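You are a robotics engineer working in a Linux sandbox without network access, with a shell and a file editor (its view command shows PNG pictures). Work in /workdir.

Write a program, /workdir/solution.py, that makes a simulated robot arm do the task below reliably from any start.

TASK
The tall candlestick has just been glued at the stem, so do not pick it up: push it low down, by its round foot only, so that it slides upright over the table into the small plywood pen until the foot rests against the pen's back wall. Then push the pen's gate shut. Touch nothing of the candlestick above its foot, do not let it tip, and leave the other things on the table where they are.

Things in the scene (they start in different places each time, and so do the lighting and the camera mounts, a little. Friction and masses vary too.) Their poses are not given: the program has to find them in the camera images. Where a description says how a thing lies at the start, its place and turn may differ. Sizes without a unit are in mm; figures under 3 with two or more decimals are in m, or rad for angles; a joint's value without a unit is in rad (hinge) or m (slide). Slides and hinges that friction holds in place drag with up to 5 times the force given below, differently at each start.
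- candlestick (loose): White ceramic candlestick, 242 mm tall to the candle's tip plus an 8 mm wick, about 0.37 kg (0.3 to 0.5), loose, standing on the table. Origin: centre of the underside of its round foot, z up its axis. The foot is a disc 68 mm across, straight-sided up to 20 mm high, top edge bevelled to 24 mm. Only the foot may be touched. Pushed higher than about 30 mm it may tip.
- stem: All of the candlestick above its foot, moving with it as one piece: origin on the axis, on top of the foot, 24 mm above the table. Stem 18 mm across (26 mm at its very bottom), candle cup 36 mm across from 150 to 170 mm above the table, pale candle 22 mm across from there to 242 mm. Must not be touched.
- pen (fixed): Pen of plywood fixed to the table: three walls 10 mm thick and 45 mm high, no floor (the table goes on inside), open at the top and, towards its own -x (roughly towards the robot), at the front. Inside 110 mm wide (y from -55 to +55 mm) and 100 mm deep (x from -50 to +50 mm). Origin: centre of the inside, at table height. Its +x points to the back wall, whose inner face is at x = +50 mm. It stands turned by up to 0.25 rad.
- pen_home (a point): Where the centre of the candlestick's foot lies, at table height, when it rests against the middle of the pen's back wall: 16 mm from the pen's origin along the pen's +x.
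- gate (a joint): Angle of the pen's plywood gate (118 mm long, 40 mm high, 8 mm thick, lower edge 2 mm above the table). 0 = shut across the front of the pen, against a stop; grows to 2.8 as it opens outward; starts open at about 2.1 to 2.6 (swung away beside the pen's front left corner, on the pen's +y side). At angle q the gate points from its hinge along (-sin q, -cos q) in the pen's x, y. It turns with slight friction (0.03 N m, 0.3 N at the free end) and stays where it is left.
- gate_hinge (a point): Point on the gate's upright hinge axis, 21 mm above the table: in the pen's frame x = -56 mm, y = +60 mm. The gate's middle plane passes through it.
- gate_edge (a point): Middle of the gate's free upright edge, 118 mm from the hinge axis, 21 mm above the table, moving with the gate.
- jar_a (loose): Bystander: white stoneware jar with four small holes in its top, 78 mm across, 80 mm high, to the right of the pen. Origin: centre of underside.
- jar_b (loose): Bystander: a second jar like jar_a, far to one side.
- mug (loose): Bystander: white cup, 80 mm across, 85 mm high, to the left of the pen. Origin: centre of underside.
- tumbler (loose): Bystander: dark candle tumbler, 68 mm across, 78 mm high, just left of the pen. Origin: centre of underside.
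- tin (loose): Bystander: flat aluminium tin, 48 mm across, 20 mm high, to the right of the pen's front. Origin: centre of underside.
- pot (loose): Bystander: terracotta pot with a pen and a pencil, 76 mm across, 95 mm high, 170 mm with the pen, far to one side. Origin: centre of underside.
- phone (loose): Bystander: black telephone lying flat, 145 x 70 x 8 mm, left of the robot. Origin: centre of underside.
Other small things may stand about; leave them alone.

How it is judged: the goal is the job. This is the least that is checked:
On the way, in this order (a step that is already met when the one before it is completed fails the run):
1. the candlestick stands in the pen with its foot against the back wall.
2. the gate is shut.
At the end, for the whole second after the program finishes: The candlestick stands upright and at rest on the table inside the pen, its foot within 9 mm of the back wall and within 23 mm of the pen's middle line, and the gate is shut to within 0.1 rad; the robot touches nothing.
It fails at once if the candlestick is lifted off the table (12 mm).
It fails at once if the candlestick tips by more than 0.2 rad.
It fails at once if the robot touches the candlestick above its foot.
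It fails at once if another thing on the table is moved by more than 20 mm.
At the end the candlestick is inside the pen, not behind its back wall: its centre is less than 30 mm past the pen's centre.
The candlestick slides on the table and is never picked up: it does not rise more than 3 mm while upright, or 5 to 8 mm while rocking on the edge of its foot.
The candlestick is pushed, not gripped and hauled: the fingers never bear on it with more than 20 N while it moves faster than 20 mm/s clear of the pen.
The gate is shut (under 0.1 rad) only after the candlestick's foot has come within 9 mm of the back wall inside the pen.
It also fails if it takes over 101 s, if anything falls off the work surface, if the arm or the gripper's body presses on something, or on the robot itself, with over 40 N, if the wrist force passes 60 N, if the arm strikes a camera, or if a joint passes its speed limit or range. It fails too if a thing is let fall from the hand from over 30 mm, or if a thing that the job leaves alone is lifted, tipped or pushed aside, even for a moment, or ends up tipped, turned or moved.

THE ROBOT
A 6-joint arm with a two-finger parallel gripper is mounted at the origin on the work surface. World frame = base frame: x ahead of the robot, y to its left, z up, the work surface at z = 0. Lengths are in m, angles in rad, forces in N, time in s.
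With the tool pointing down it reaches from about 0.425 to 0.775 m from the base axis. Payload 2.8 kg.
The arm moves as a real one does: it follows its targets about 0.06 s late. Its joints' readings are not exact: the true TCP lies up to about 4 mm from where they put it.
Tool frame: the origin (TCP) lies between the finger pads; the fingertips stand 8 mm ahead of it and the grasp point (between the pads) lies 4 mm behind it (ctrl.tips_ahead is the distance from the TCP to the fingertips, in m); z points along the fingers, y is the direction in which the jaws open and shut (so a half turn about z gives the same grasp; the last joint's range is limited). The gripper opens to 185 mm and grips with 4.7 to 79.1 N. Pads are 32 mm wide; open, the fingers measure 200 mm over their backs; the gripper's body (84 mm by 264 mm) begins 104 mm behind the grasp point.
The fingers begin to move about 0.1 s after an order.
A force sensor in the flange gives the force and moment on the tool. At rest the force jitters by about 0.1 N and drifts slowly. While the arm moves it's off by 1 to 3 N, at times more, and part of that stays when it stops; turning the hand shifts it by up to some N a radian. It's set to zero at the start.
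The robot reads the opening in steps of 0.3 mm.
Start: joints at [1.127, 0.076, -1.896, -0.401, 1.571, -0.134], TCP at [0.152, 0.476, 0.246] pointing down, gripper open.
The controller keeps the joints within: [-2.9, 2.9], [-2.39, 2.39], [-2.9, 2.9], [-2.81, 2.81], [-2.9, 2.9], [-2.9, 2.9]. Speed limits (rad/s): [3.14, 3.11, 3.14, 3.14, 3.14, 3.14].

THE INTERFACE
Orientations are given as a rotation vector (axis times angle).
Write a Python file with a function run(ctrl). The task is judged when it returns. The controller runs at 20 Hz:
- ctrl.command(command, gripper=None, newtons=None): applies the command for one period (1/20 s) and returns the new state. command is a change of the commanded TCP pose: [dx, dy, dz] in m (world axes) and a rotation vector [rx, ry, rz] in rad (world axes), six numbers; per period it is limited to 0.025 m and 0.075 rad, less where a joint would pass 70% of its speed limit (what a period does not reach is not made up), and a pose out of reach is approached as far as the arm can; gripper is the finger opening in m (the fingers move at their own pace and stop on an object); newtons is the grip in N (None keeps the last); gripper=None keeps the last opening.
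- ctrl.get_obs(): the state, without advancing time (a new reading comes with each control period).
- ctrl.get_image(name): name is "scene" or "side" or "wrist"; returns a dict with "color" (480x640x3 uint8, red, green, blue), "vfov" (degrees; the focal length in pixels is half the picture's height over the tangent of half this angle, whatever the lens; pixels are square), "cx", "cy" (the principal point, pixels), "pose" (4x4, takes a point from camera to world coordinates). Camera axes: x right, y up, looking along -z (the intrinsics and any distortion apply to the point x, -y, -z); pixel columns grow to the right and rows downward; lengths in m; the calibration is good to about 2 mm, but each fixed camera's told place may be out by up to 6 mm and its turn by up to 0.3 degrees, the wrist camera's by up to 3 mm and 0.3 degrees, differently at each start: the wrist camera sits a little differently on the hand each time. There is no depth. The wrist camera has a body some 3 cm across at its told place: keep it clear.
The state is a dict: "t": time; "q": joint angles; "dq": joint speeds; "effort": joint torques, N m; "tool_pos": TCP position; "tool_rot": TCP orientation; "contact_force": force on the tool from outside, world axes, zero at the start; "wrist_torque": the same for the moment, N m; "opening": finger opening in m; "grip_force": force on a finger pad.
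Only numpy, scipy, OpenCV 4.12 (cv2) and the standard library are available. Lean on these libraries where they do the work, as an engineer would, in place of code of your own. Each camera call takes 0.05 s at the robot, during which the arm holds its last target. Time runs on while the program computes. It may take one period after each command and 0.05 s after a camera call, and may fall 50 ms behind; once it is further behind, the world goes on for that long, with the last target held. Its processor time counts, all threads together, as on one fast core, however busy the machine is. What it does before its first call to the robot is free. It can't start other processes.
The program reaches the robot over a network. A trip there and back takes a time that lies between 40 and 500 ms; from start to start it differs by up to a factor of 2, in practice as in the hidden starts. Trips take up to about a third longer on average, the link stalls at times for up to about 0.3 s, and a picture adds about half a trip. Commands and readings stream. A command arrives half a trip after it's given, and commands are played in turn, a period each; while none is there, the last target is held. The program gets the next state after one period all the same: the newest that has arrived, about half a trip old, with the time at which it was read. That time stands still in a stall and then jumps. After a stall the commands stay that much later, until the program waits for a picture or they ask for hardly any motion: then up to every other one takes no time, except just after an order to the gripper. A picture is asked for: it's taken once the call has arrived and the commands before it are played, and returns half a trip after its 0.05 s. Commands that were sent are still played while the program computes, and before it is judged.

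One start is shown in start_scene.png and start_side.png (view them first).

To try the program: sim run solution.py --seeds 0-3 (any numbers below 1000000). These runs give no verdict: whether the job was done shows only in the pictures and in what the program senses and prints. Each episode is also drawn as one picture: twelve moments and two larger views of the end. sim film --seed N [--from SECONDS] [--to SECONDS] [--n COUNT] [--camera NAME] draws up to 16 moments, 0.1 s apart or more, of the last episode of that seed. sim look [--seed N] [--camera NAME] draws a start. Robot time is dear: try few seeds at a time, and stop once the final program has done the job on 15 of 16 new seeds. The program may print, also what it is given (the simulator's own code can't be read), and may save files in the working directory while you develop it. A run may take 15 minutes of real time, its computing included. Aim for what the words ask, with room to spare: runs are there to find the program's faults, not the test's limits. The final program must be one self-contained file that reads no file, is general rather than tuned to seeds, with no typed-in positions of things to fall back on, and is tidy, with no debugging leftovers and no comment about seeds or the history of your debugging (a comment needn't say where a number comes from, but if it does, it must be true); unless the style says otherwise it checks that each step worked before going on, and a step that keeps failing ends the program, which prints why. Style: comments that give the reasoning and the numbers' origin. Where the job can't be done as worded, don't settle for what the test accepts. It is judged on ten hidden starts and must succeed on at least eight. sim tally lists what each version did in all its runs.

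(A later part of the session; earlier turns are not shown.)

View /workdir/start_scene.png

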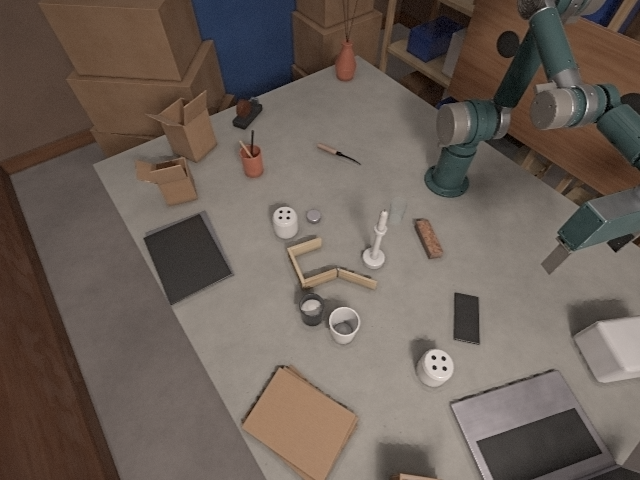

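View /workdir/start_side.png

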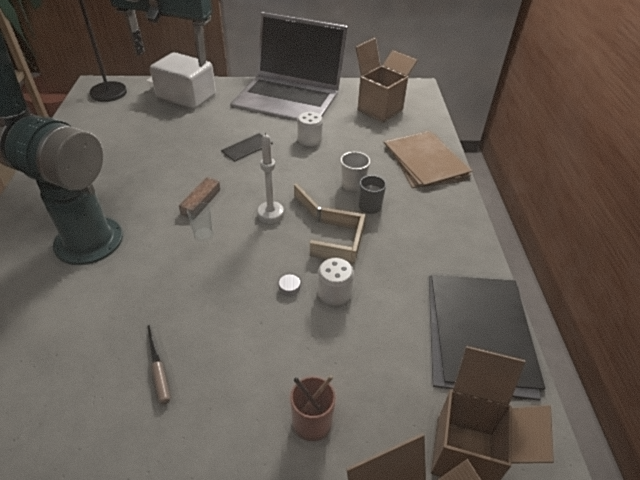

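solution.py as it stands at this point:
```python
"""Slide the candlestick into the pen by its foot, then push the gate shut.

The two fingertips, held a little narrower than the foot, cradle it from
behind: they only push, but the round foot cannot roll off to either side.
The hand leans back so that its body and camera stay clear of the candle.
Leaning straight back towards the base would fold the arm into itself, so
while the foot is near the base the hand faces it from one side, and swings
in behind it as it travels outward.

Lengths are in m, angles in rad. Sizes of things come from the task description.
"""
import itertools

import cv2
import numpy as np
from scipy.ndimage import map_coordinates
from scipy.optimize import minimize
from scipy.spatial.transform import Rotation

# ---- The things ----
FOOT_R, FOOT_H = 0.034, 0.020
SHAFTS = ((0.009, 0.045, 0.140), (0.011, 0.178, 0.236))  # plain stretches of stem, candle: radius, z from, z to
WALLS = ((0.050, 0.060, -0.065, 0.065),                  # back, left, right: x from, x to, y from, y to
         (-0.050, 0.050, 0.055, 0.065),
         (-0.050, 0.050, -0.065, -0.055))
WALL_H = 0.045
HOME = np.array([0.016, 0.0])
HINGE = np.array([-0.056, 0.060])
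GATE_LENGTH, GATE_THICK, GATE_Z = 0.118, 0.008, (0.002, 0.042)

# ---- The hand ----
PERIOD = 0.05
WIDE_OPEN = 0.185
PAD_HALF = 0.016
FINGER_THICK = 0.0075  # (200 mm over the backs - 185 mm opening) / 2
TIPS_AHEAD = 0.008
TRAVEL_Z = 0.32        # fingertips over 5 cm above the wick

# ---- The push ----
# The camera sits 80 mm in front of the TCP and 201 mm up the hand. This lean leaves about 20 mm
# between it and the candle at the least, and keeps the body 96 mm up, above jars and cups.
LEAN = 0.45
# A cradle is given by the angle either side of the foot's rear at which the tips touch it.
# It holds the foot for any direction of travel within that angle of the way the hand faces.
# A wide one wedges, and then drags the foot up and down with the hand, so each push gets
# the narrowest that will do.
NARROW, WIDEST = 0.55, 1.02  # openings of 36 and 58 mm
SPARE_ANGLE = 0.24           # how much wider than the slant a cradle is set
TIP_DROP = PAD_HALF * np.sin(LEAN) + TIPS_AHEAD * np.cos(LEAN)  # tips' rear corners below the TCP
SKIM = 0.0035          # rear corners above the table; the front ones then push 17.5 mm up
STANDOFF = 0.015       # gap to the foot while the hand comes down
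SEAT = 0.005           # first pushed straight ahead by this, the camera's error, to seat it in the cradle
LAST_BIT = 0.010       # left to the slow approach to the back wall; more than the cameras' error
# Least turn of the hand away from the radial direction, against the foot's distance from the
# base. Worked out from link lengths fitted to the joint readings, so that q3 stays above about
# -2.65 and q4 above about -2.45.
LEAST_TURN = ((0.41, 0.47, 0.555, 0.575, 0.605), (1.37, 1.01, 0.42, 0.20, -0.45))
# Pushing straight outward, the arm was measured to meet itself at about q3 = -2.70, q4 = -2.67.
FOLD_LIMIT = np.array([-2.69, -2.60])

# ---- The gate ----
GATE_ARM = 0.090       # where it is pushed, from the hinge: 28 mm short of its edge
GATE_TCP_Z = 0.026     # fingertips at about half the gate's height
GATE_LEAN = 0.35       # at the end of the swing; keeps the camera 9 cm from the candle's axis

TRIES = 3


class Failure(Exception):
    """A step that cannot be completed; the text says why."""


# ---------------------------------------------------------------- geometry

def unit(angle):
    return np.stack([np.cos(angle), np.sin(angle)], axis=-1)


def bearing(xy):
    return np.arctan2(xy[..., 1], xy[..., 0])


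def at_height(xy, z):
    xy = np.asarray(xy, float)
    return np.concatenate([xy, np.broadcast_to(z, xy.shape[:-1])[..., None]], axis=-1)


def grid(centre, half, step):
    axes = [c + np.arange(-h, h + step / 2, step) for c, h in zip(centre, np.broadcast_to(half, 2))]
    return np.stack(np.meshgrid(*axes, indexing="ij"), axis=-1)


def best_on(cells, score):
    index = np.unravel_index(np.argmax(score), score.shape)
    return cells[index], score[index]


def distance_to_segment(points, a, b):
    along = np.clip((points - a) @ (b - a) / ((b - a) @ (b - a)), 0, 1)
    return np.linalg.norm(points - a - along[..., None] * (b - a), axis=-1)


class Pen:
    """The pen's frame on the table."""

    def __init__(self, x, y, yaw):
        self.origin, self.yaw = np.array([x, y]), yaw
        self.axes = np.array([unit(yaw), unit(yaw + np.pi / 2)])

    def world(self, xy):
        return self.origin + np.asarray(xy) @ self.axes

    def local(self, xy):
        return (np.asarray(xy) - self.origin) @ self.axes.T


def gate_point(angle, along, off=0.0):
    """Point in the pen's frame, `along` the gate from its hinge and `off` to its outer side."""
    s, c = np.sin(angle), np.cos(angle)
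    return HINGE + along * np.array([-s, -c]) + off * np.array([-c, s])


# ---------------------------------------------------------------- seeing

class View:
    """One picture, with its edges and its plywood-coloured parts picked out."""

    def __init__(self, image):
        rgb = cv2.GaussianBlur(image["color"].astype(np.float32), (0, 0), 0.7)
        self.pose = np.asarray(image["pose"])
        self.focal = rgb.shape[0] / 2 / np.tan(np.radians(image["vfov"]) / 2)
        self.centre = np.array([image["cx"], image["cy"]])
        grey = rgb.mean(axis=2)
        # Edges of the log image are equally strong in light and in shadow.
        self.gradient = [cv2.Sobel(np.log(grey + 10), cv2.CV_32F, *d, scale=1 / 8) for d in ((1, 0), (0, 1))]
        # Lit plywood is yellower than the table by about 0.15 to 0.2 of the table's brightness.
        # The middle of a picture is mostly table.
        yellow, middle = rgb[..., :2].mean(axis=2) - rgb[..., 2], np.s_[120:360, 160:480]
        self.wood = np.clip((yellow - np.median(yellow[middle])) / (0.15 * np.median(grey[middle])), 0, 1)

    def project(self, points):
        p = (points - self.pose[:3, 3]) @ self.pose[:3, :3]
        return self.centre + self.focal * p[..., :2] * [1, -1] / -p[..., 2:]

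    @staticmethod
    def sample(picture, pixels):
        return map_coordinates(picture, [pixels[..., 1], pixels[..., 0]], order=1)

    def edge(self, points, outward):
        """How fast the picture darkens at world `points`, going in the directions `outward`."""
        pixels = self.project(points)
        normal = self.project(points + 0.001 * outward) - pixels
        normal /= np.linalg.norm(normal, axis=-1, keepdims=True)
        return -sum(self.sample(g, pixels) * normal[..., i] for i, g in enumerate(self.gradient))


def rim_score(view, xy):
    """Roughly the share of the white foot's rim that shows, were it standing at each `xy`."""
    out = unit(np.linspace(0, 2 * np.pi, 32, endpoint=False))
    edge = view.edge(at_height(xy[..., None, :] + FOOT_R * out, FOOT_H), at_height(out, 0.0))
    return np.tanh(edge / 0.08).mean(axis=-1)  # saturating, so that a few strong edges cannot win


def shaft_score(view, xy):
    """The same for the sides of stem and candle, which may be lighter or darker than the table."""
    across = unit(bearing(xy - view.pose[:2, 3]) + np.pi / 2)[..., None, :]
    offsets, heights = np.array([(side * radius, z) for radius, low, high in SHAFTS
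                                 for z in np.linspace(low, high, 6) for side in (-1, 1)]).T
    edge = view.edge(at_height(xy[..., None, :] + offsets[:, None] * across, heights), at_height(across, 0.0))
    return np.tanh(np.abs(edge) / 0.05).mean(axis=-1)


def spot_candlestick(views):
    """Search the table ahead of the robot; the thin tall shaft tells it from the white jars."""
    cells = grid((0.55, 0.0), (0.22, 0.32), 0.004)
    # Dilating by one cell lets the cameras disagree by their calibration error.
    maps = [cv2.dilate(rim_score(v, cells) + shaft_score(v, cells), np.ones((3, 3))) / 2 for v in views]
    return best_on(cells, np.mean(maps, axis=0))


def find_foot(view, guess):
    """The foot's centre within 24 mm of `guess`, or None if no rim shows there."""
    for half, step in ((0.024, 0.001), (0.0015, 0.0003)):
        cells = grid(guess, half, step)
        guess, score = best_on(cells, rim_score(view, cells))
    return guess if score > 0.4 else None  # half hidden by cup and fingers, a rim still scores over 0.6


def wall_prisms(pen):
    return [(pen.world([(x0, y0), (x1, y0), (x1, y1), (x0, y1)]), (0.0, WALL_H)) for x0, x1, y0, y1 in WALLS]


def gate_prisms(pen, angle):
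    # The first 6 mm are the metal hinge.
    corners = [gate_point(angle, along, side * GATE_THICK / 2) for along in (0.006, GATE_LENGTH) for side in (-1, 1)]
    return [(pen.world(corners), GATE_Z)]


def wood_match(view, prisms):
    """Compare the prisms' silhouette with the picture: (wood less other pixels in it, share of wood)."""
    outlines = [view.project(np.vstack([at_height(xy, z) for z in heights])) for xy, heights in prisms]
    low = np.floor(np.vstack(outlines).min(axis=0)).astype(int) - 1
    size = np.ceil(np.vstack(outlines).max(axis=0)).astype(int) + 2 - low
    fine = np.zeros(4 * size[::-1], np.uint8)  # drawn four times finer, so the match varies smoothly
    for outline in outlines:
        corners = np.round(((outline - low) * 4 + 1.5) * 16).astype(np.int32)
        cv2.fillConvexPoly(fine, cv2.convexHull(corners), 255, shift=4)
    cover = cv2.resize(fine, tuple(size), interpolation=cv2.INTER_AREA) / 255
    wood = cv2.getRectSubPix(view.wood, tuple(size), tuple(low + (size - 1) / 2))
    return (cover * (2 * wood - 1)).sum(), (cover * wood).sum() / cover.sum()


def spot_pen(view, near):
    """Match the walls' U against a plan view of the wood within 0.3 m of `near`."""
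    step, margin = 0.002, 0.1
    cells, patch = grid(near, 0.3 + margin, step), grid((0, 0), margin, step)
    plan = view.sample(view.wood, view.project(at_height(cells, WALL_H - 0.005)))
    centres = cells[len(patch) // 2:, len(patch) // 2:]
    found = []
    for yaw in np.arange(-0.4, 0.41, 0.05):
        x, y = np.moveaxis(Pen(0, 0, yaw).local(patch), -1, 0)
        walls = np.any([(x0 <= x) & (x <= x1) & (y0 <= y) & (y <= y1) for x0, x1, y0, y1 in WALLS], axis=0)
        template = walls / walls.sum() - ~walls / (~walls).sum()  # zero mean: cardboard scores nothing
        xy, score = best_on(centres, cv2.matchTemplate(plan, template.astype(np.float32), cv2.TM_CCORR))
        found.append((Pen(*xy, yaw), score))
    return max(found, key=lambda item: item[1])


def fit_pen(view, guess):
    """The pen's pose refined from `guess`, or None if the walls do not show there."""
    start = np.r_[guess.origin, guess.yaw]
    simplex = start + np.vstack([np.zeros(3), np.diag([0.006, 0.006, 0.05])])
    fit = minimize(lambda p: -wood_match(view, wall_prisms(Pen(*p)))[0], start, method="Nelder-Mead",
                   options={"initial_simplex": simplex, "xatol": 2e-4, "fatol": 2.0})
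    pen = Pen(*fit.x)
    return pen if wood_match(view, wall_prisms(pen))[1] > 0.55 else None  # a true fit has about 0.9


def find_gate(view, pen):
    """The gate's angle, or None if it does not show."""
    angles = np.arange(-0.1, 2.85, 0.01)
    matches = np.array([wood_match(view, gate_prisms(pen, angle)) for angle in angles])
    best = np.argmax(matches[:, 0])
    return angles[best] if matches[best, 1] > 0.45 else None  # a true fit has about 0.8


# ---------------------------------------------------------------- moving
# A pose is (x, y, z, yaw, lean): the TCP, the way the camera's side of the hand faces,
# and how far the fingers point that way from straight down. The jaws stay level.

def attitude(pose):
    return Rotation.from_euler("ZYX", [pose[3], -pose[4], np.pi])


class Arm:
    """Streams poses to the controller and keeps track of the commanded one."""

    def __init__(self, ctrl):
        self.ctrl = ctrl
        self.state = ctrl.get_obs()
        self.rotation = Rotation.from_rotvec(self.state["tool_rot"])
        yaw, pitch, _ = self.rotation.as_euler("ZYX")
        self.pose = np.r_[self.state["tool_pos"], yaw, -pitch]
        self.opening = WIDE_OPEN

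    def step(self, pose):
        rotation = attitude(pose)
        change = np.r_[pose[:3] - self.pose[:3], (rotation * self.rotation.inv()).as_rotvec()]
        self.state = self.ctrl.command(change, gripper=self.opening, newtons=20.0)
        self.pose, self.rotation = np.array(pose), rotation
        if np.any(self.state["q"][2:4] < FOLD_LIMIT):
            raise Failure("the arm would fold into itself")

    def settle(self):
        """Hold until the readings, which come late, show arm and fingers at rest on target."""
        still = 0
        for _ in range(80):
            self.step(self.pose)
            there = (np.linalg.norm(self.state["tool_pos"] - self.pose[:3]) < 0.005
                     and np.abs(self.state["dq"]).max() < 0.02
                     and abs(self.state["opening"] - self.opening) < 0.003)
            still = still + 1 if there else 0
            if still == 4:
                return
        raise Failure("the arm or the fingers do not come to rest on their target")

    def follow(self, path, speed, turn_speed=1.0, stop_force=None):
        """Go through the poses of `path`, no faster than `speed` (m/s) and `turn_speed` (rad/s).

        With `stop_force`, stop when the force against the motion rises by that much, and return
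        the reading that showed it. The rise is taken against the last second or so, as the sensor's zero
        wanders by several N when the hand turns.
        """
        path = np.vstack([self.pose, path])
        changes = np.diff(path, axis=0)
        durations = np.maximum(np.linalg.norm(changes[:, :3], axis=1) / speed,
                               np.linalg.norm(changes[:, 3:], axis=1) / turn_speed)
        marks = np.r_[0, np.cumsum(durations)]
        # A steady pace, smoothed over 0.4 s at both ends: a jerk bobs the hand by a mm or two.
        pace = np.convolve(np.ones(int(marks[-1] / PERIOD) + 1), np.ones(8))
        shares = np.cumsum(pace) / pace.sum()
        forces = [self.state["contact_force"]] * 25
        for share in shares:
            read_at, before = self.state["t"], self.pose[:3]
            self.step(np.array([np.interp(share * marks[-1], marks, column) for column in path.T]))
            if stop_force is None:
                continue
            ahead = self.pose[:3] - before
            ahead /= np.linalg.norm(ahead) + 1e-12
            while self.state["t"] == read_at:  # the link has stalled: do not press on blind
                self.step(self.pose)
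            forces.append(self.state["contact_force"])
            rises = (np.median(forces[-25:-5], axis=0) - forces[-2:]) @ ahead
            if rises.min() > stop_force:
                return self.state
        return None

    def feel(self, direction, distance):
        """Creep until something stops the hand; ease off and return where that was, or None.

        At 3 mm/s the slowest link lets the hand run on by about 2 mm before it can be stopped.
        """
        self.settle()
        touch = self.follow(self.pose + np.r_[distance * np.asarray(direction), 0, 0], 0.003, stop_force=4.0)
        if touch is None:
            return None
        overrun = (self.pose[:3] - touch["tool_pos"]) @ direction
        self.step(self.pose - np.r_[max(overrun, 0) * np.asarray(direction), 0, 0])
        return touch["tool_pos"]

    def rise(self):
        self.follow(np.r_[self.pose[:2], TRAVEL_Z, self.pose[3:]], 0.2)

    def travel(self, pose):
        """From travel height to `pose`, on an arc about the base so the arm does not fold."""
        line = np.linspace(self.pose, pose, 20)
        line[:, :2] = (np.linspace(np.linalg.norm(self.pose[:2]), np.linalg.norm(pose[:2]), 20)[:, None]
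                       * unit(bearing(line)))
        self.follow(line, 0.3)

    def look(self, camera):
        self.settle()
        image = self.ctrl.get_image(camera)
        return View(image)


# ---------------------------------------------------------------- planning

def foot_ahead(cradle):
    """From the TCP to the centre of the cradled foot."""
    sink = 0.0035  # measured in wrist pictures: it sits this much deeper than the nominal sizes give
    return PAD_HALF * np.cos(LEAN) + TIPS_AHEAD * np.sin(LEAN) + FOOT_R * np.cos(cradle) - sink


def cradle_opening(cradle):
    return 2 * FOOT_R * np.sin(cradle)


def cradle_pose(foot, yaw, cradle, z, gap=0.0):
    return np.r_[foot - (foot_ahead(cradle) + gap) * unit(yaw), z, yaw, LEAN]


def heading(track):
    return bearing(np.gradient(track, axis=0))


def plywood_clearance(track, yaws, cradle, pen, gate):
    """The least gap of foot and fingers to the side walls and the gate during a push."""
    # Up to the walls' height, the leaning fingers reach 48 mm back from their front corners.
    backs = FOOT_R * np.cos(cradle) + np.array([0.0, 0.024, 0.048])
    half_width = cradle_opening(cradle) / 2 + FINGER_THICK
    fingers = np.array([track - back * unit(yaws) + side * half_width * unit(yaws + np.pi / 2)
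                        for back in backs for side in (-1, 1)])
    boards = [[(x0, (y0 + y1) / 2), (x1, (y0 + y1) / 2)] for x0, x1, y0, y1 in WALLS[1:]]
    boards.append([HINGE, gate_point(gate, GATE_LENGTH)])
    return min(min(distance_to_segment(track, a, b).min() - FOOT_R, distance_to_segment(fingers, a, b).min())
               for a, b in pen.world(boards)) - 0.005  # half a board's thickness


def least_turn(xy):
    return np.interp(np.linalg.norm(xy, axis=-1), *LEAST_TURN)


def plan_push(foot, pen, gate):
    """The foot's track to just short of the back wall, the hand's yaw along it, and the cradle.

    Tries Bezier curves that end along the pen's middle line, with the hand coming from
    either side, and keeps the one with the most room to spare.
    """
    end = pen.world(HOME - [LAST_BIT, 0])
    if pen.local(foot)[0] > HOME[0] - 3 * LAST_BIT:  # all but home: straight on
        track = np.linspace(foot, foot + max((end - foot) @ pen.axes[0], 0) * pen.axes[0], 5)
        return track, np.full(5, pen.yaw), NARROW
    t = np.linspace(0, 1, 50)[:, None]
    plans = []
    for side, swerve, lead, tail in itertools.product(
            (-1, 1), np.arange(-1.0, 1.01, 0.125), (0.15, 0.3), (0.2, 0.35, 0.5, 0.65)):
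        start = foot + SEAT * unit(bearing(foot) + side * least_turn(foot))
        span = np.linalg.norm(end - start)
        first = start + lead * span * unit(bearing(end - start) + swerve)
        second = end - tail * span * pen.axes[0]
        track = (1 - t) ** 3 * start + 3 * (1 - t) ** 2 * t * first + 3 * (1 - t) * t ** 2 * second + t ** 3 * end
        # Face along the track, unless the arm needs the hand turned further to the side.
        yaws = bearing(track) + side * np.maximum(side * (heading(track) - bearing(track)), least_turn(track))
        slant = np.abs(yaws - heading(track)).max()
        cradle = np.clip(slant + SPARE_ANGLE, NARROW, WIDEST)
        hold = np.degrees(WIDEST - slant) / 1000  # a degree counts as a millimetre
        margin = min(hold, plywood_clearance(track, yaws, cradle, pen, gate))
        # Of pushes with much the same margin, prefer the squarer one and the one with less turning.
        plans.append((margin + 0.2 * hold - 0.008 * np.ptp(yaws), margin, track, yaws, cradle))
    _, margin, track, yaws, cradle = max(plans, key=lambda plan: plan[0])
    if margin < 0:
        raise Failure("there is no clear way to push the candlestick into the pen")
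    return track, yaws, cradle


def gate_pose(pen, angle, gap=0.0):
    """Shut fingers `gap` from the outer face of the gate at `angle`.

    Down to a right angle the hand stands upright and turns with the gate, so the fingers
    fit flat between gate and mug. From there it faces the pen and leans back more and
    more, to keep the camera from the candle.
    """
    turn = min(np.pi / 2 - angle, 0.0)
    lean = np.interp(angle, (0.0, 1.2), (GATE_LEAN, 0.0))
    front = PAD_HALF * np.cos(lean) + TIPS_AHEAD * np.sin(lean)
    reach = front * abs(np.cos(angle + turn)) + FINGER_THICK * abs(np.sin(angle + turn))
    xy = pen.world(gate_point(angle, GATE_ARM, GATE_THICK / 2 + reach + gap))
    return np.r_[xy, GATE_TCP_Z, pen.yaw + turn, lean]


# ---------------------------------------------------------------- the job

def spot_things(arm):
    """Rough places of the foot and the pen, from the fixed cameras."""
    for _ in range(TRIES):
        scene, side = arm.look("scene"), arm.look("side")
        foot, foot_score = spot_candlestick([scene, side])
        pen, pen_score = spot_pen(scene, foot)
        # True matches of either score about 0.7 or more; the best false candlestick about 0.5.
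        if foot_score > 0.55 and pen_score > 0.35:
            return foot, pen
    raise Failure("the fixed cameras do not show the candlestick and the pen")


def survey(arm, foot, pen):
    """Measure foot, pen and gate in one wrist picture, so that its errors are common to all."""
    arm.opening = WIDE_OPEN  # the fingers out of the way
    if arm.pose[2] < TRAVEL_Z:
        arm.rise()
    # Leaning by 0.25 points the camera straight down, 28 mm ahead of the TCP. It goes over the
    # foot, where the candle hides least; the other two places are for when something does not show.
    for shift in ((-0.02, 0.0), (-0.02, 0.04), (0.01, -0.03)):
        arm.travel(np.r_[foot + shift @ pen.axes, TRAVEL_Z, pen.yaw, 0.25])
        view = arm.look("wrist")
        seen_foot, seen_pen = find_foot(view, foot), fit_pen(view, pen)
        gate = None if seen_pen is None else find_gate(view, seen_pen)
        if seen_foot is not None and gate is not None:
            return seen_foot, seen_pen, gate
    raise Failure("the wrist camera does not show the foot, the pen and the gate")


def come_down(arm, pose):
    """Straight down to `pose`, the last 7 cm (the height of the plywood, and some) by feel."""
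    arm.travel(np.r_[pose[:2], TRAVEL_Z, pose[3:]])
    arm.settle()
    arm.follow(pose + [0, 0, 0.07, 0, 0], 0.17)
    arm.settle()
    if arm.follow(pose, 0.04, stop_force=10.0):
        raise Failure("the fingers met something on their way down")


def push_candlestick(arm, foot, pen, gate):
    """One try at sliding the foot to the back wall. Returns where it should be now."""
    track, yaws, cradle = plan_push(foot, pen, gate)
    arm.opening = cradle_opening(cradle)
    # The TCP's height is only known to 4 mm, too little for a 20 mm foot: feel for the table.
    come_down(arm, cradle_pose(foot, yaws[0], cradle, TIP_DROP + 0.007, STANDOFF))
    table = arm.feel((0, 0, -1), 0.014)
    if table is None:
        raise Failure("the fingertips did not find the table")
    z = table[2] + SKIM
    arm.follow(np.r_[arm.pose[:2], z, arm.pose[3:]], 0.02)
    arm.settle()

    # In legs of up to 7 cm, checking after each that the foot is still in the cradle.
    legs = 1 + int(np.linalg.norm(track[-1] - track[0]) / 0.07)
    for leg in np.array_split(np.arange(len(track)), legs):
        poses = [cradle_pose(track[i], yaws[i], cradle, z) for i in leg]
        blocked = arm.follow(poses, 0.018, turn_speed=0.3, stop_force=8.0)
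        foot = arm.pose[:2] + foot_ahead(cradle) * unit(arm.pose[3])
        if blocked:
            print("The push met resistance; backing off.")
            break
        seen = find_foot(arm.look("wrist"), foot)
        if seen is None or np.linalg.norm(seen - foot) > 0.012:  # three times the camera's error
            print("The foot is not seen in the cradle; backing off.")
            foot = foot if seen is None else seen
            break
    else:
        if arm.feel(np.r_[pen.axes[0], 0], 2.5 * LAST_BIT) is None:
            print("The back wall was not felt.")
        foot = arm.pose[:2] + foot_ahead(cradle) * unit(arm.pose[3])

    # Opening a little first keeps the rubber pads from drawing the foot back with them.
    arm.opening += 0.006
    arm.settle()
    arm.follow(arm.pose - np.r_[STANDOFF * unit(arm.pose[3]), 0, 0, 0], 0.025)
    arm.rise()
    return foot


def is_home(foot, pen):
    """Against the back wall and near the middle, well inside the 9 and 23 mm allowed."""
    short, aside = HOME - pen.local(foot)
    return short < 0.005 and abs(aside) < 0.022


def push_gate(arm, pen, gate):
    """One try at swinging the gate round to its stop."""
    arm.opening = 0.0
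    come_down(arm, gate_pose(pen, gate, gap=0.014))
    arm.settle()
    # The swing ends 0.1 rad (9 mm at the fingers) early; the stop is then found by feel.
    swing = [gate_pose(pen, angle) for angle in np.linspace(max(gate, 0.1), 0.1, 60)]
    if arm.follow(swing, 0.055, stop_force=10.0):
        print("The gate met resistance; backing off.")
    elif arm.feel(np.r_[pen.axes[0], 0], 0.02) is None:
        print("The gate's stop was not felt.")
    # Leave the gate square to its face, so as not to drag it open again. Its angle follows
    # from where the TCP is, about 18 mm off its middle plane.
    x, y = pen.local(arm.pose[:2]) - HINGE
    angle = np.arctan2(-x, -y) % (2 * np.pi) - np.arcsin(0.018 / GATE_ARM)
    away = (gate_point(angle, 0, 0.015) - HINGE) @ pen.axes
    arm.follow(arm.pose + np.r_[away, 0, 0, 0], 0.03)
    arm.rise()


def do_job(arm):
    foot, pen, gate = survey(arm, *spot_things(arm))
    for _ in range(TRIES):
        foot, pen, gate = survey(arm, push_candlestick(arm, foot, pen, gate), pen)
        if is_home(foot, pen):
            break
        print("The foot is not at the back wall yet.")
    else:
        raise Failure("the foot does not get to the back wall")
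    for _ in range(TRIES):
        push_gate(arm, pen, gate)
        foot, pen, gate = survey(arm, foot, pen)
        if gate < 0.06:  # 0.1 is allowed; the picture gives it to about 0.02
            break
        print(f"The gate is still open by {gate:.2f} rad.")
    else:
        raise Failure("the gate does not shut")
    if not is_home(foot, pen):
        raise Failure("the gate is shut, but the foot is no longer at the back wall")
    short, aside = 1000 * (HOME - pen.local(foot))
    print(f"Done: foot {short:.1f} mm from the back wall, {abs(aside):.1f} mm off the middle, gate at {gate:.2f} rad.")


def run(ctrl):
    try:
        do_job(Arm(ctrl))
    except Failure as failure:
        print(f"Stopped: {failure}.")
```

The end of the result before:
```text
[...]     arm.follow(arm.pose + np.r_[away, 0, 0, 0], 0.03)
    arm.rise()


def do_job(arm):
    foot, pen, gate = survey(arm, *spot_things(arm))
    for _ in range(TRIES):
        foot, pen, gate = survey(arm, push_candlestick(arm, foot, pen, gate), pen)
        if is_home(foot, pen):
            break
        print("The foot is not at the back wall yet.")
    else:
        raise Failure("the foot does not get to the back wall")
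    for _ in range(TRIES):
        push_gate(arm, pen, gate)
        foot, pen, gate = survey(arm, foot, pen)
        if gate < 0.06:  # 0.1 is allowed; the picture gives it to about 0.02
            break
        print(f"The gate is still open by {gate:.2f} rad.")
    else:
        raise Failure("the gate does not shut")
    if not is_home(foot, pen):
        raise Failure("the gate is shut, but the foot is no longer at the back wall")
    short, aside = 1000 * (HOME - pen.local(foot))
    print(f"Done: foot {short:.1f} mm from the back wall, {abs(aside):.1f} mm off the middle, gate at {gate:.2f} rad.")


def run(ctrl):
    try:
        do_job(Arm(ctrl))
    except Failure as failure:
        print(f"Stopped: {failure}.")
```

```bash
cd /workdir; python3 - <<'E'
s=open('solution.py').read()
def rep(a,b):
    global s
    assert s.count(a)==1,a
    s=s.replace(a,b)
rep('''        image = self.ctrl.get_image(camera)
        return View(image)''','''        return View(self.ctrl.get_image(camera))''')
rep('''        the reading that showed it. The rise is taken against the last second or so, as the sensor's zero
        wanders by several N when the hand turns.''','''        the reading that showed it. The rise is taken against the last second or so, as the
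        sensor's zero wanders by several N when the hand turns.''')
rep("half hidden by","partly hidden by")
rep('''"""Against the back wall and near the middle, well inside the 9 and 23 mm allowed."""''','''"""At the back wall (a touching foot reads up to 2.5 mm short) and between the side walls."""''')
rep("so that a few strong edges cannot win","so that a few strong edges cannot win")
open('solution.py','w').write(s)
E
sim run solution.py --seeds 101-108
```

```text
seed 101: ran (58.98 s, 0.78 s of it while the program computed)
  peaks (forces smoothed over 0.04 s; joint_speed as a share of its limit): {'wrist_N': 15.04, 'joint_speed': 0.42}
  printed:
    Done: foot 1.6 mm from the back wall, 0.8 mm off the middle, gate at 0.01 rad.
seed 102: ran (58.8 s, 0.71 s of it while the program computed)
  peaks (forces smoothed over 0.04 s; joint_speed as a share of its limit): {'wrist_N': 18.7, 'joint_speed': 0.43}
  printed:
    Done: foot 1.4 mm from the back wall, 0.9 mm off the middle, gate at 0.01 rad.
seed 103: ran (64.32 s, 0.57 s of it while the program computed)
  peaks (forces smoothed over 0.04 s; joint_speed as a share of its limit): {'wrist_N': 21.2, 'joint_speed': 0.45}
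  printed:
    Done: foot 1.9 mm from the back wall, 1.4 mm off the middle, gate at 0.01 rad.
seed 104: ran (59.53 s, 0.48 s of it while the program computed)
  peaks (forces smoothed over 0.04 s; joint_speed as a share of its limit): {'wrist_N': 15.53, 'joint_speed': 0.41}
  printed:
    Done: foot 1.7 mm from the back wall, 0.1 mm off the middle, gate at 0.02 rad.
seed 105: ran (60.88 s, 1.03 s of it while the program computed)
  peaks (forces smoothed over 0.04 s; joint_speed as a share of its limit): {'wrist_N': 20.34, 'joint_speed': 0.43}
  printed:
    Done: foot 1.5 mm from the back wall, 0.6 mm off the middle, gate at 0.01 rad.
seed 106: ran (59.55 s, 0.78 s of it while the program computed)
  peaks (forces smoothed over 0.04 s; joint_speed as a share of its limit): {'wrist_N': 18.01, 'joint_speed': 0.42}
  printed:
    Done: foot 1.2 mm from the back wall, 2.0 mm off the middle, gate at 0.01 rad.
seed 107: ran (62.49 s, 0.71 s of it while the program computed)
  peaks (forces smoothed over 0.04 s; joint_speed as a share of its limit): {'wrist_N': 16.24, 'joint_speed': 0.43}
  printed:
    Done: foot 1.9 mm from the back wall, 2.4 mm off the middle, gate at -0.00 rad.
seed 108: ran (61.53 s, 0.57 s of it while the program computed)
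  peaks (forces smoothed over 0.04 s; joint_speed as a share of its limit): {'wrist_N': 18.51, 'joint_speed': 0.43}
  printed:
    Done: foot 0.4 mm from the back wall, 0.9 mm off the middle, gate at -0.00 rad.
seed 101 drawn, picture: /workdir/pics/film_50_101.png
seed 102 drawn, picture: /workdir/pics/film_50_102.png
seed 103 drawn, picture: /workdir/pics/film_50_103.png
seed 104 drawn, picture: /workdir/pics/film_50_104.png
seed 105 drawn, picture: /workdir/pics/film_50_105.png
seed 106 drawn, picture: /workdir/pics/film_50_106.png
seed 107 drawn, picture: /workdir/pics/film_50_107.png
seed 108 drawn, picture: /workdir/pics/film_50_108.png
8 run
```

```bash
cd /workdir; sim run solution.py --seeds 109-116
```

```text
seed 109: ran (60.78 s, 0.82 s of it while the program computed)
  peaks (forces smoothed over 0.04 s; joint_speed as a share of its limit): {'wrist_N': 16.57, 'joint_speed': 0.42}
  printed:
    Done: foot 1.4 mm from the back wall, 2.8 mm off the middle, gate at 0.01 rad.
seed 110: ran (61.56 s, 0.68 s of it while the program computed)
  peaks (forces smoothed over 0.04 s; joint_speed as a share of its limit): {'wrist_N': 21.45, 'joint_speed': 0.44}
  printed:
    Done: foot 1.6 mm from the back wall, 1.2 mm off the middle, gate at 0.01 rad.
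seed 111: ran (60.47 s, 0.74 s of it while the program computed)
  peaks (forces smoothed over 0.04 s; joint_speed as a share of its limit): {'wrist_N': 15.34, 'joint_speed': 0.43}
  printed:
    Done: foot 1.7 mm from the back wall, 0.5 mm off the middle, gate at 0.01 rad.
seed 112: ran (56.89 s, 0.82 s of it while the program computed)
  peaks (forces smoothed over 0.04 s; joint_speed as a share of its limit): {'wrist_N': 13.08, 'joint_speed': 0.39}
  printed:
    Done: foot 2.2 mm from the back wall, 0.6 mm off the middle, gate at 0.01 rad.
seed 113: ran (56.85 s, 0.52 s of it while the program computed)
  peaks (forces smoothed over 0.04 s; joint_speed as a share of its limit): {'wrist_N': 14.51, 'joint_speed': 0.38}
  printed:
    Done: foot 1.8 mm from the back wall, 1.7 mm off the middle, gate at 0.01 rad.
seed 114: ran (60.78 s, 0.69 s of it while the program computed)
  peaks (forces smoothed over 0.04 s; joint_speed as a share of its limit): {'wrist_N': 19.03, 'joint_speed': 0.44}
  printed:
    Done: foot 2.4 mm from the back wall, 1.2 mm off the middle, gate at 0.01 rad.
seed 115: ran (57.12 s, 1.44 s of it while the program computed)
  peaks (forces smoothed over 0.04 s; joint_speed as a share of its limit): {'wrist_N': 14.57, 'joint_speed': 0.41}
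  printed:
    Done: foot 1.5 mm from the back wall, 1.8 mm off the middle, gate at 0.01 rad.
seed 116: ran (57.7 s, 0.69 s of it while the program computed)
  peaks (forces smoothed over 0.04 s; joint_speed as a share of its limit): {'wrist_N': 16.15, 'joint_speed': 0.42}
  printed:
    Done: foot 2.5 mm from the back wall, 1.3 mm off the middle, gate at 0.01 rad.
seed 109 drawn, picture: /workdir/pics/film_58_109.png
seed 110 drawn, picture: /workdir/pics/film_58_110.png
seed 111 drawn, picture: /workdir/pics/film_58_111.png
seed 112 drawn, picture: /workdir/pics/film_58_112.png
seed 113 drawn, picture: /workdir/pics/film_58_113.png
seed 114 drawn, picture: /workdir/pics/film_58_114.png
seed 115 drawn, picture: /workdir/pics/film_58_115.png
seed 116 drawn, picture: /workdir/pics/film_58_116.png
8 run
```

```bash
cd /workdir; python3 - <<'E'
import subprocess,glob,cv2,numpy as np
O=[];W=[]
for s in range(101,117):
    p=subprocess.run(['sim','look','--seed',str(s),'--camera','side'],capture_output=True,text=True).stdout.split()[-1]
    a=cv2.resize(cv2.imread(p),(600,450),interpolation=cv2.INTER_AREA)
    f=cv2.imread(glob.glob(f'pics/film_*_{s}.png')[0]); b=f[675:1125,600:]
    a,b=[cv2.cvtColor(x,6).astype(float) for x in (a,b)]; b*=np.median(a[250:])/np.median(b[250:])
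    m=np.clip(np.dstack([b,b,a])*1.3,0,255).astype('u1')[70:450,110:560]
    O.append(m); W.append(f[675+100:675+350,100:550])
cv2.imwrite('m1.png',np.vstack([np.hstack(O[i:i+4]) for i in range(0,16,4)]))
cv2.imwrite('m2.png',np.vstack([np.hstack(W[i:i+4]) for i in range(0,16,4)]))
E
sim tally; grep -n "DBG\|pickle\|open(" solution.py
```

View /workdir/m1.png

View /workdir/m2.png

```text
version 1, probe1.py: 1 runs, on seeds 0; peak wrist force 4 N, highest fall 0 mm, largest shift of a thing to be left alone 0 mm
version 2, probe2.py: 10 runs, on seeds 1-10; peak wrist force 5 N, highest fall 0 mm, largest shift of a thing to be left alone 0 mm
version 3, probe3.py: 1 runs, on seeds 9; peak wrist force 5 N, highest fall 0 mm, largest shift of a thing to be left alone 0 mm
version 4, probe4.py: 20 runs, on seeds 11-30; peak wrist force 0 N, highest fall 0 mm, largest shift of a thing to be left alone 0 mm
version 5, solution.py: 1 runs, on seeds 0; peak wrist force 19 N, highest fall 0 mm, largest shift of a thing to be left alone 0 mm
version 6, solution.py: 3 runs, on seeds 5-7; peak wrist force 18 N, highest fall 0 mm, largest shift of a thing to be left alone 0 mm
version 7, solution.py: 4 runs, on seeds 0,6,20,25; peak wrist force 21 N, highest fall 0 mm, largest shift of a thing to be left alone 0 mm
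version 8, faultA.py: 1 runs, on seeds 1; peak wrist force 14 N, highest fall 0 mm, largest shift of a thing to be left alone 0 mm
version 9, faultB.py: 1 runs, on seeds 8; peak wrist force 17 N, highest fall 0 mm, largest shift of a thing to be left alone 0 mm
version 10, solution.py as it stands: 16 runs, on seeds 101-116; peak wrist force 21 N, highest fall 0 mm, largest shift of a thing to be left alone 0 mm
```

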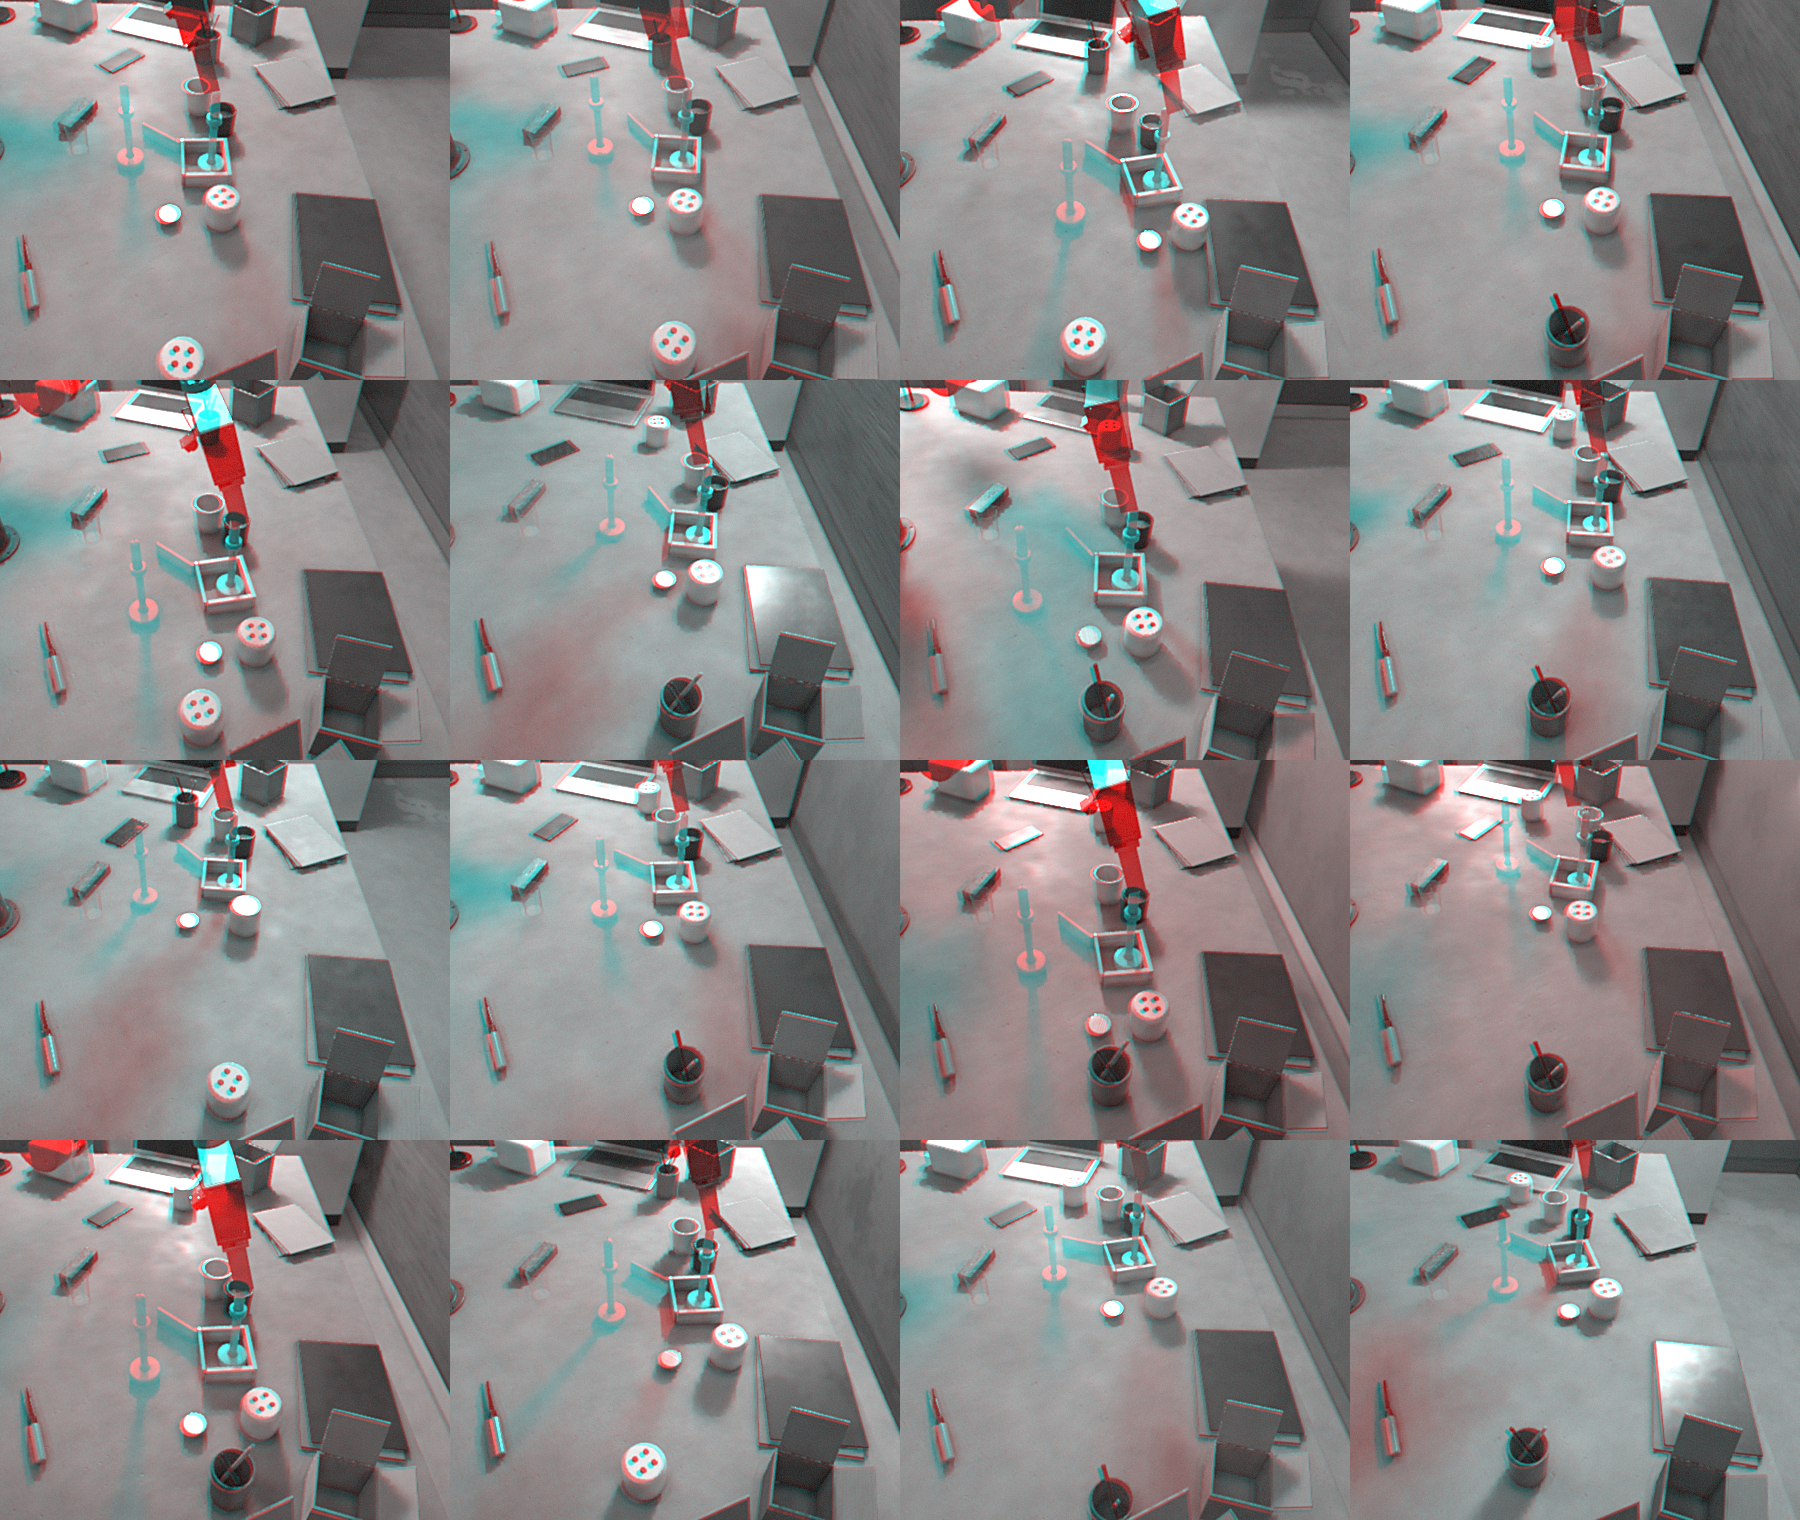

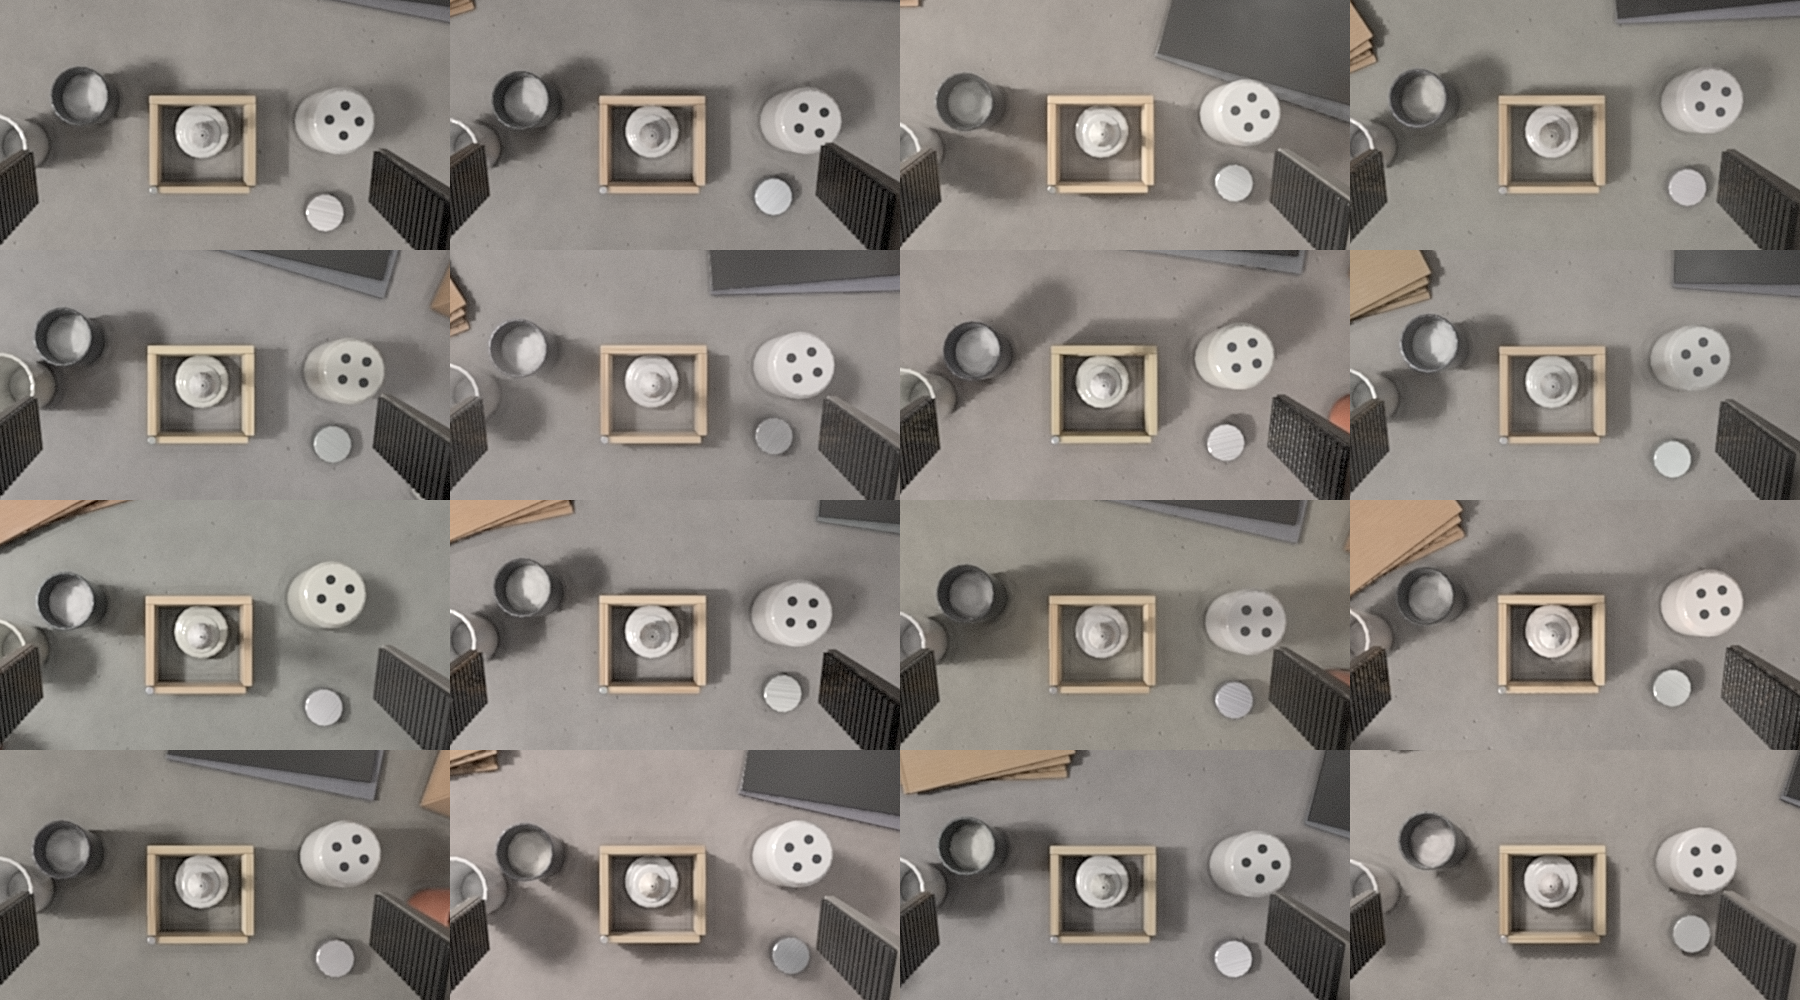

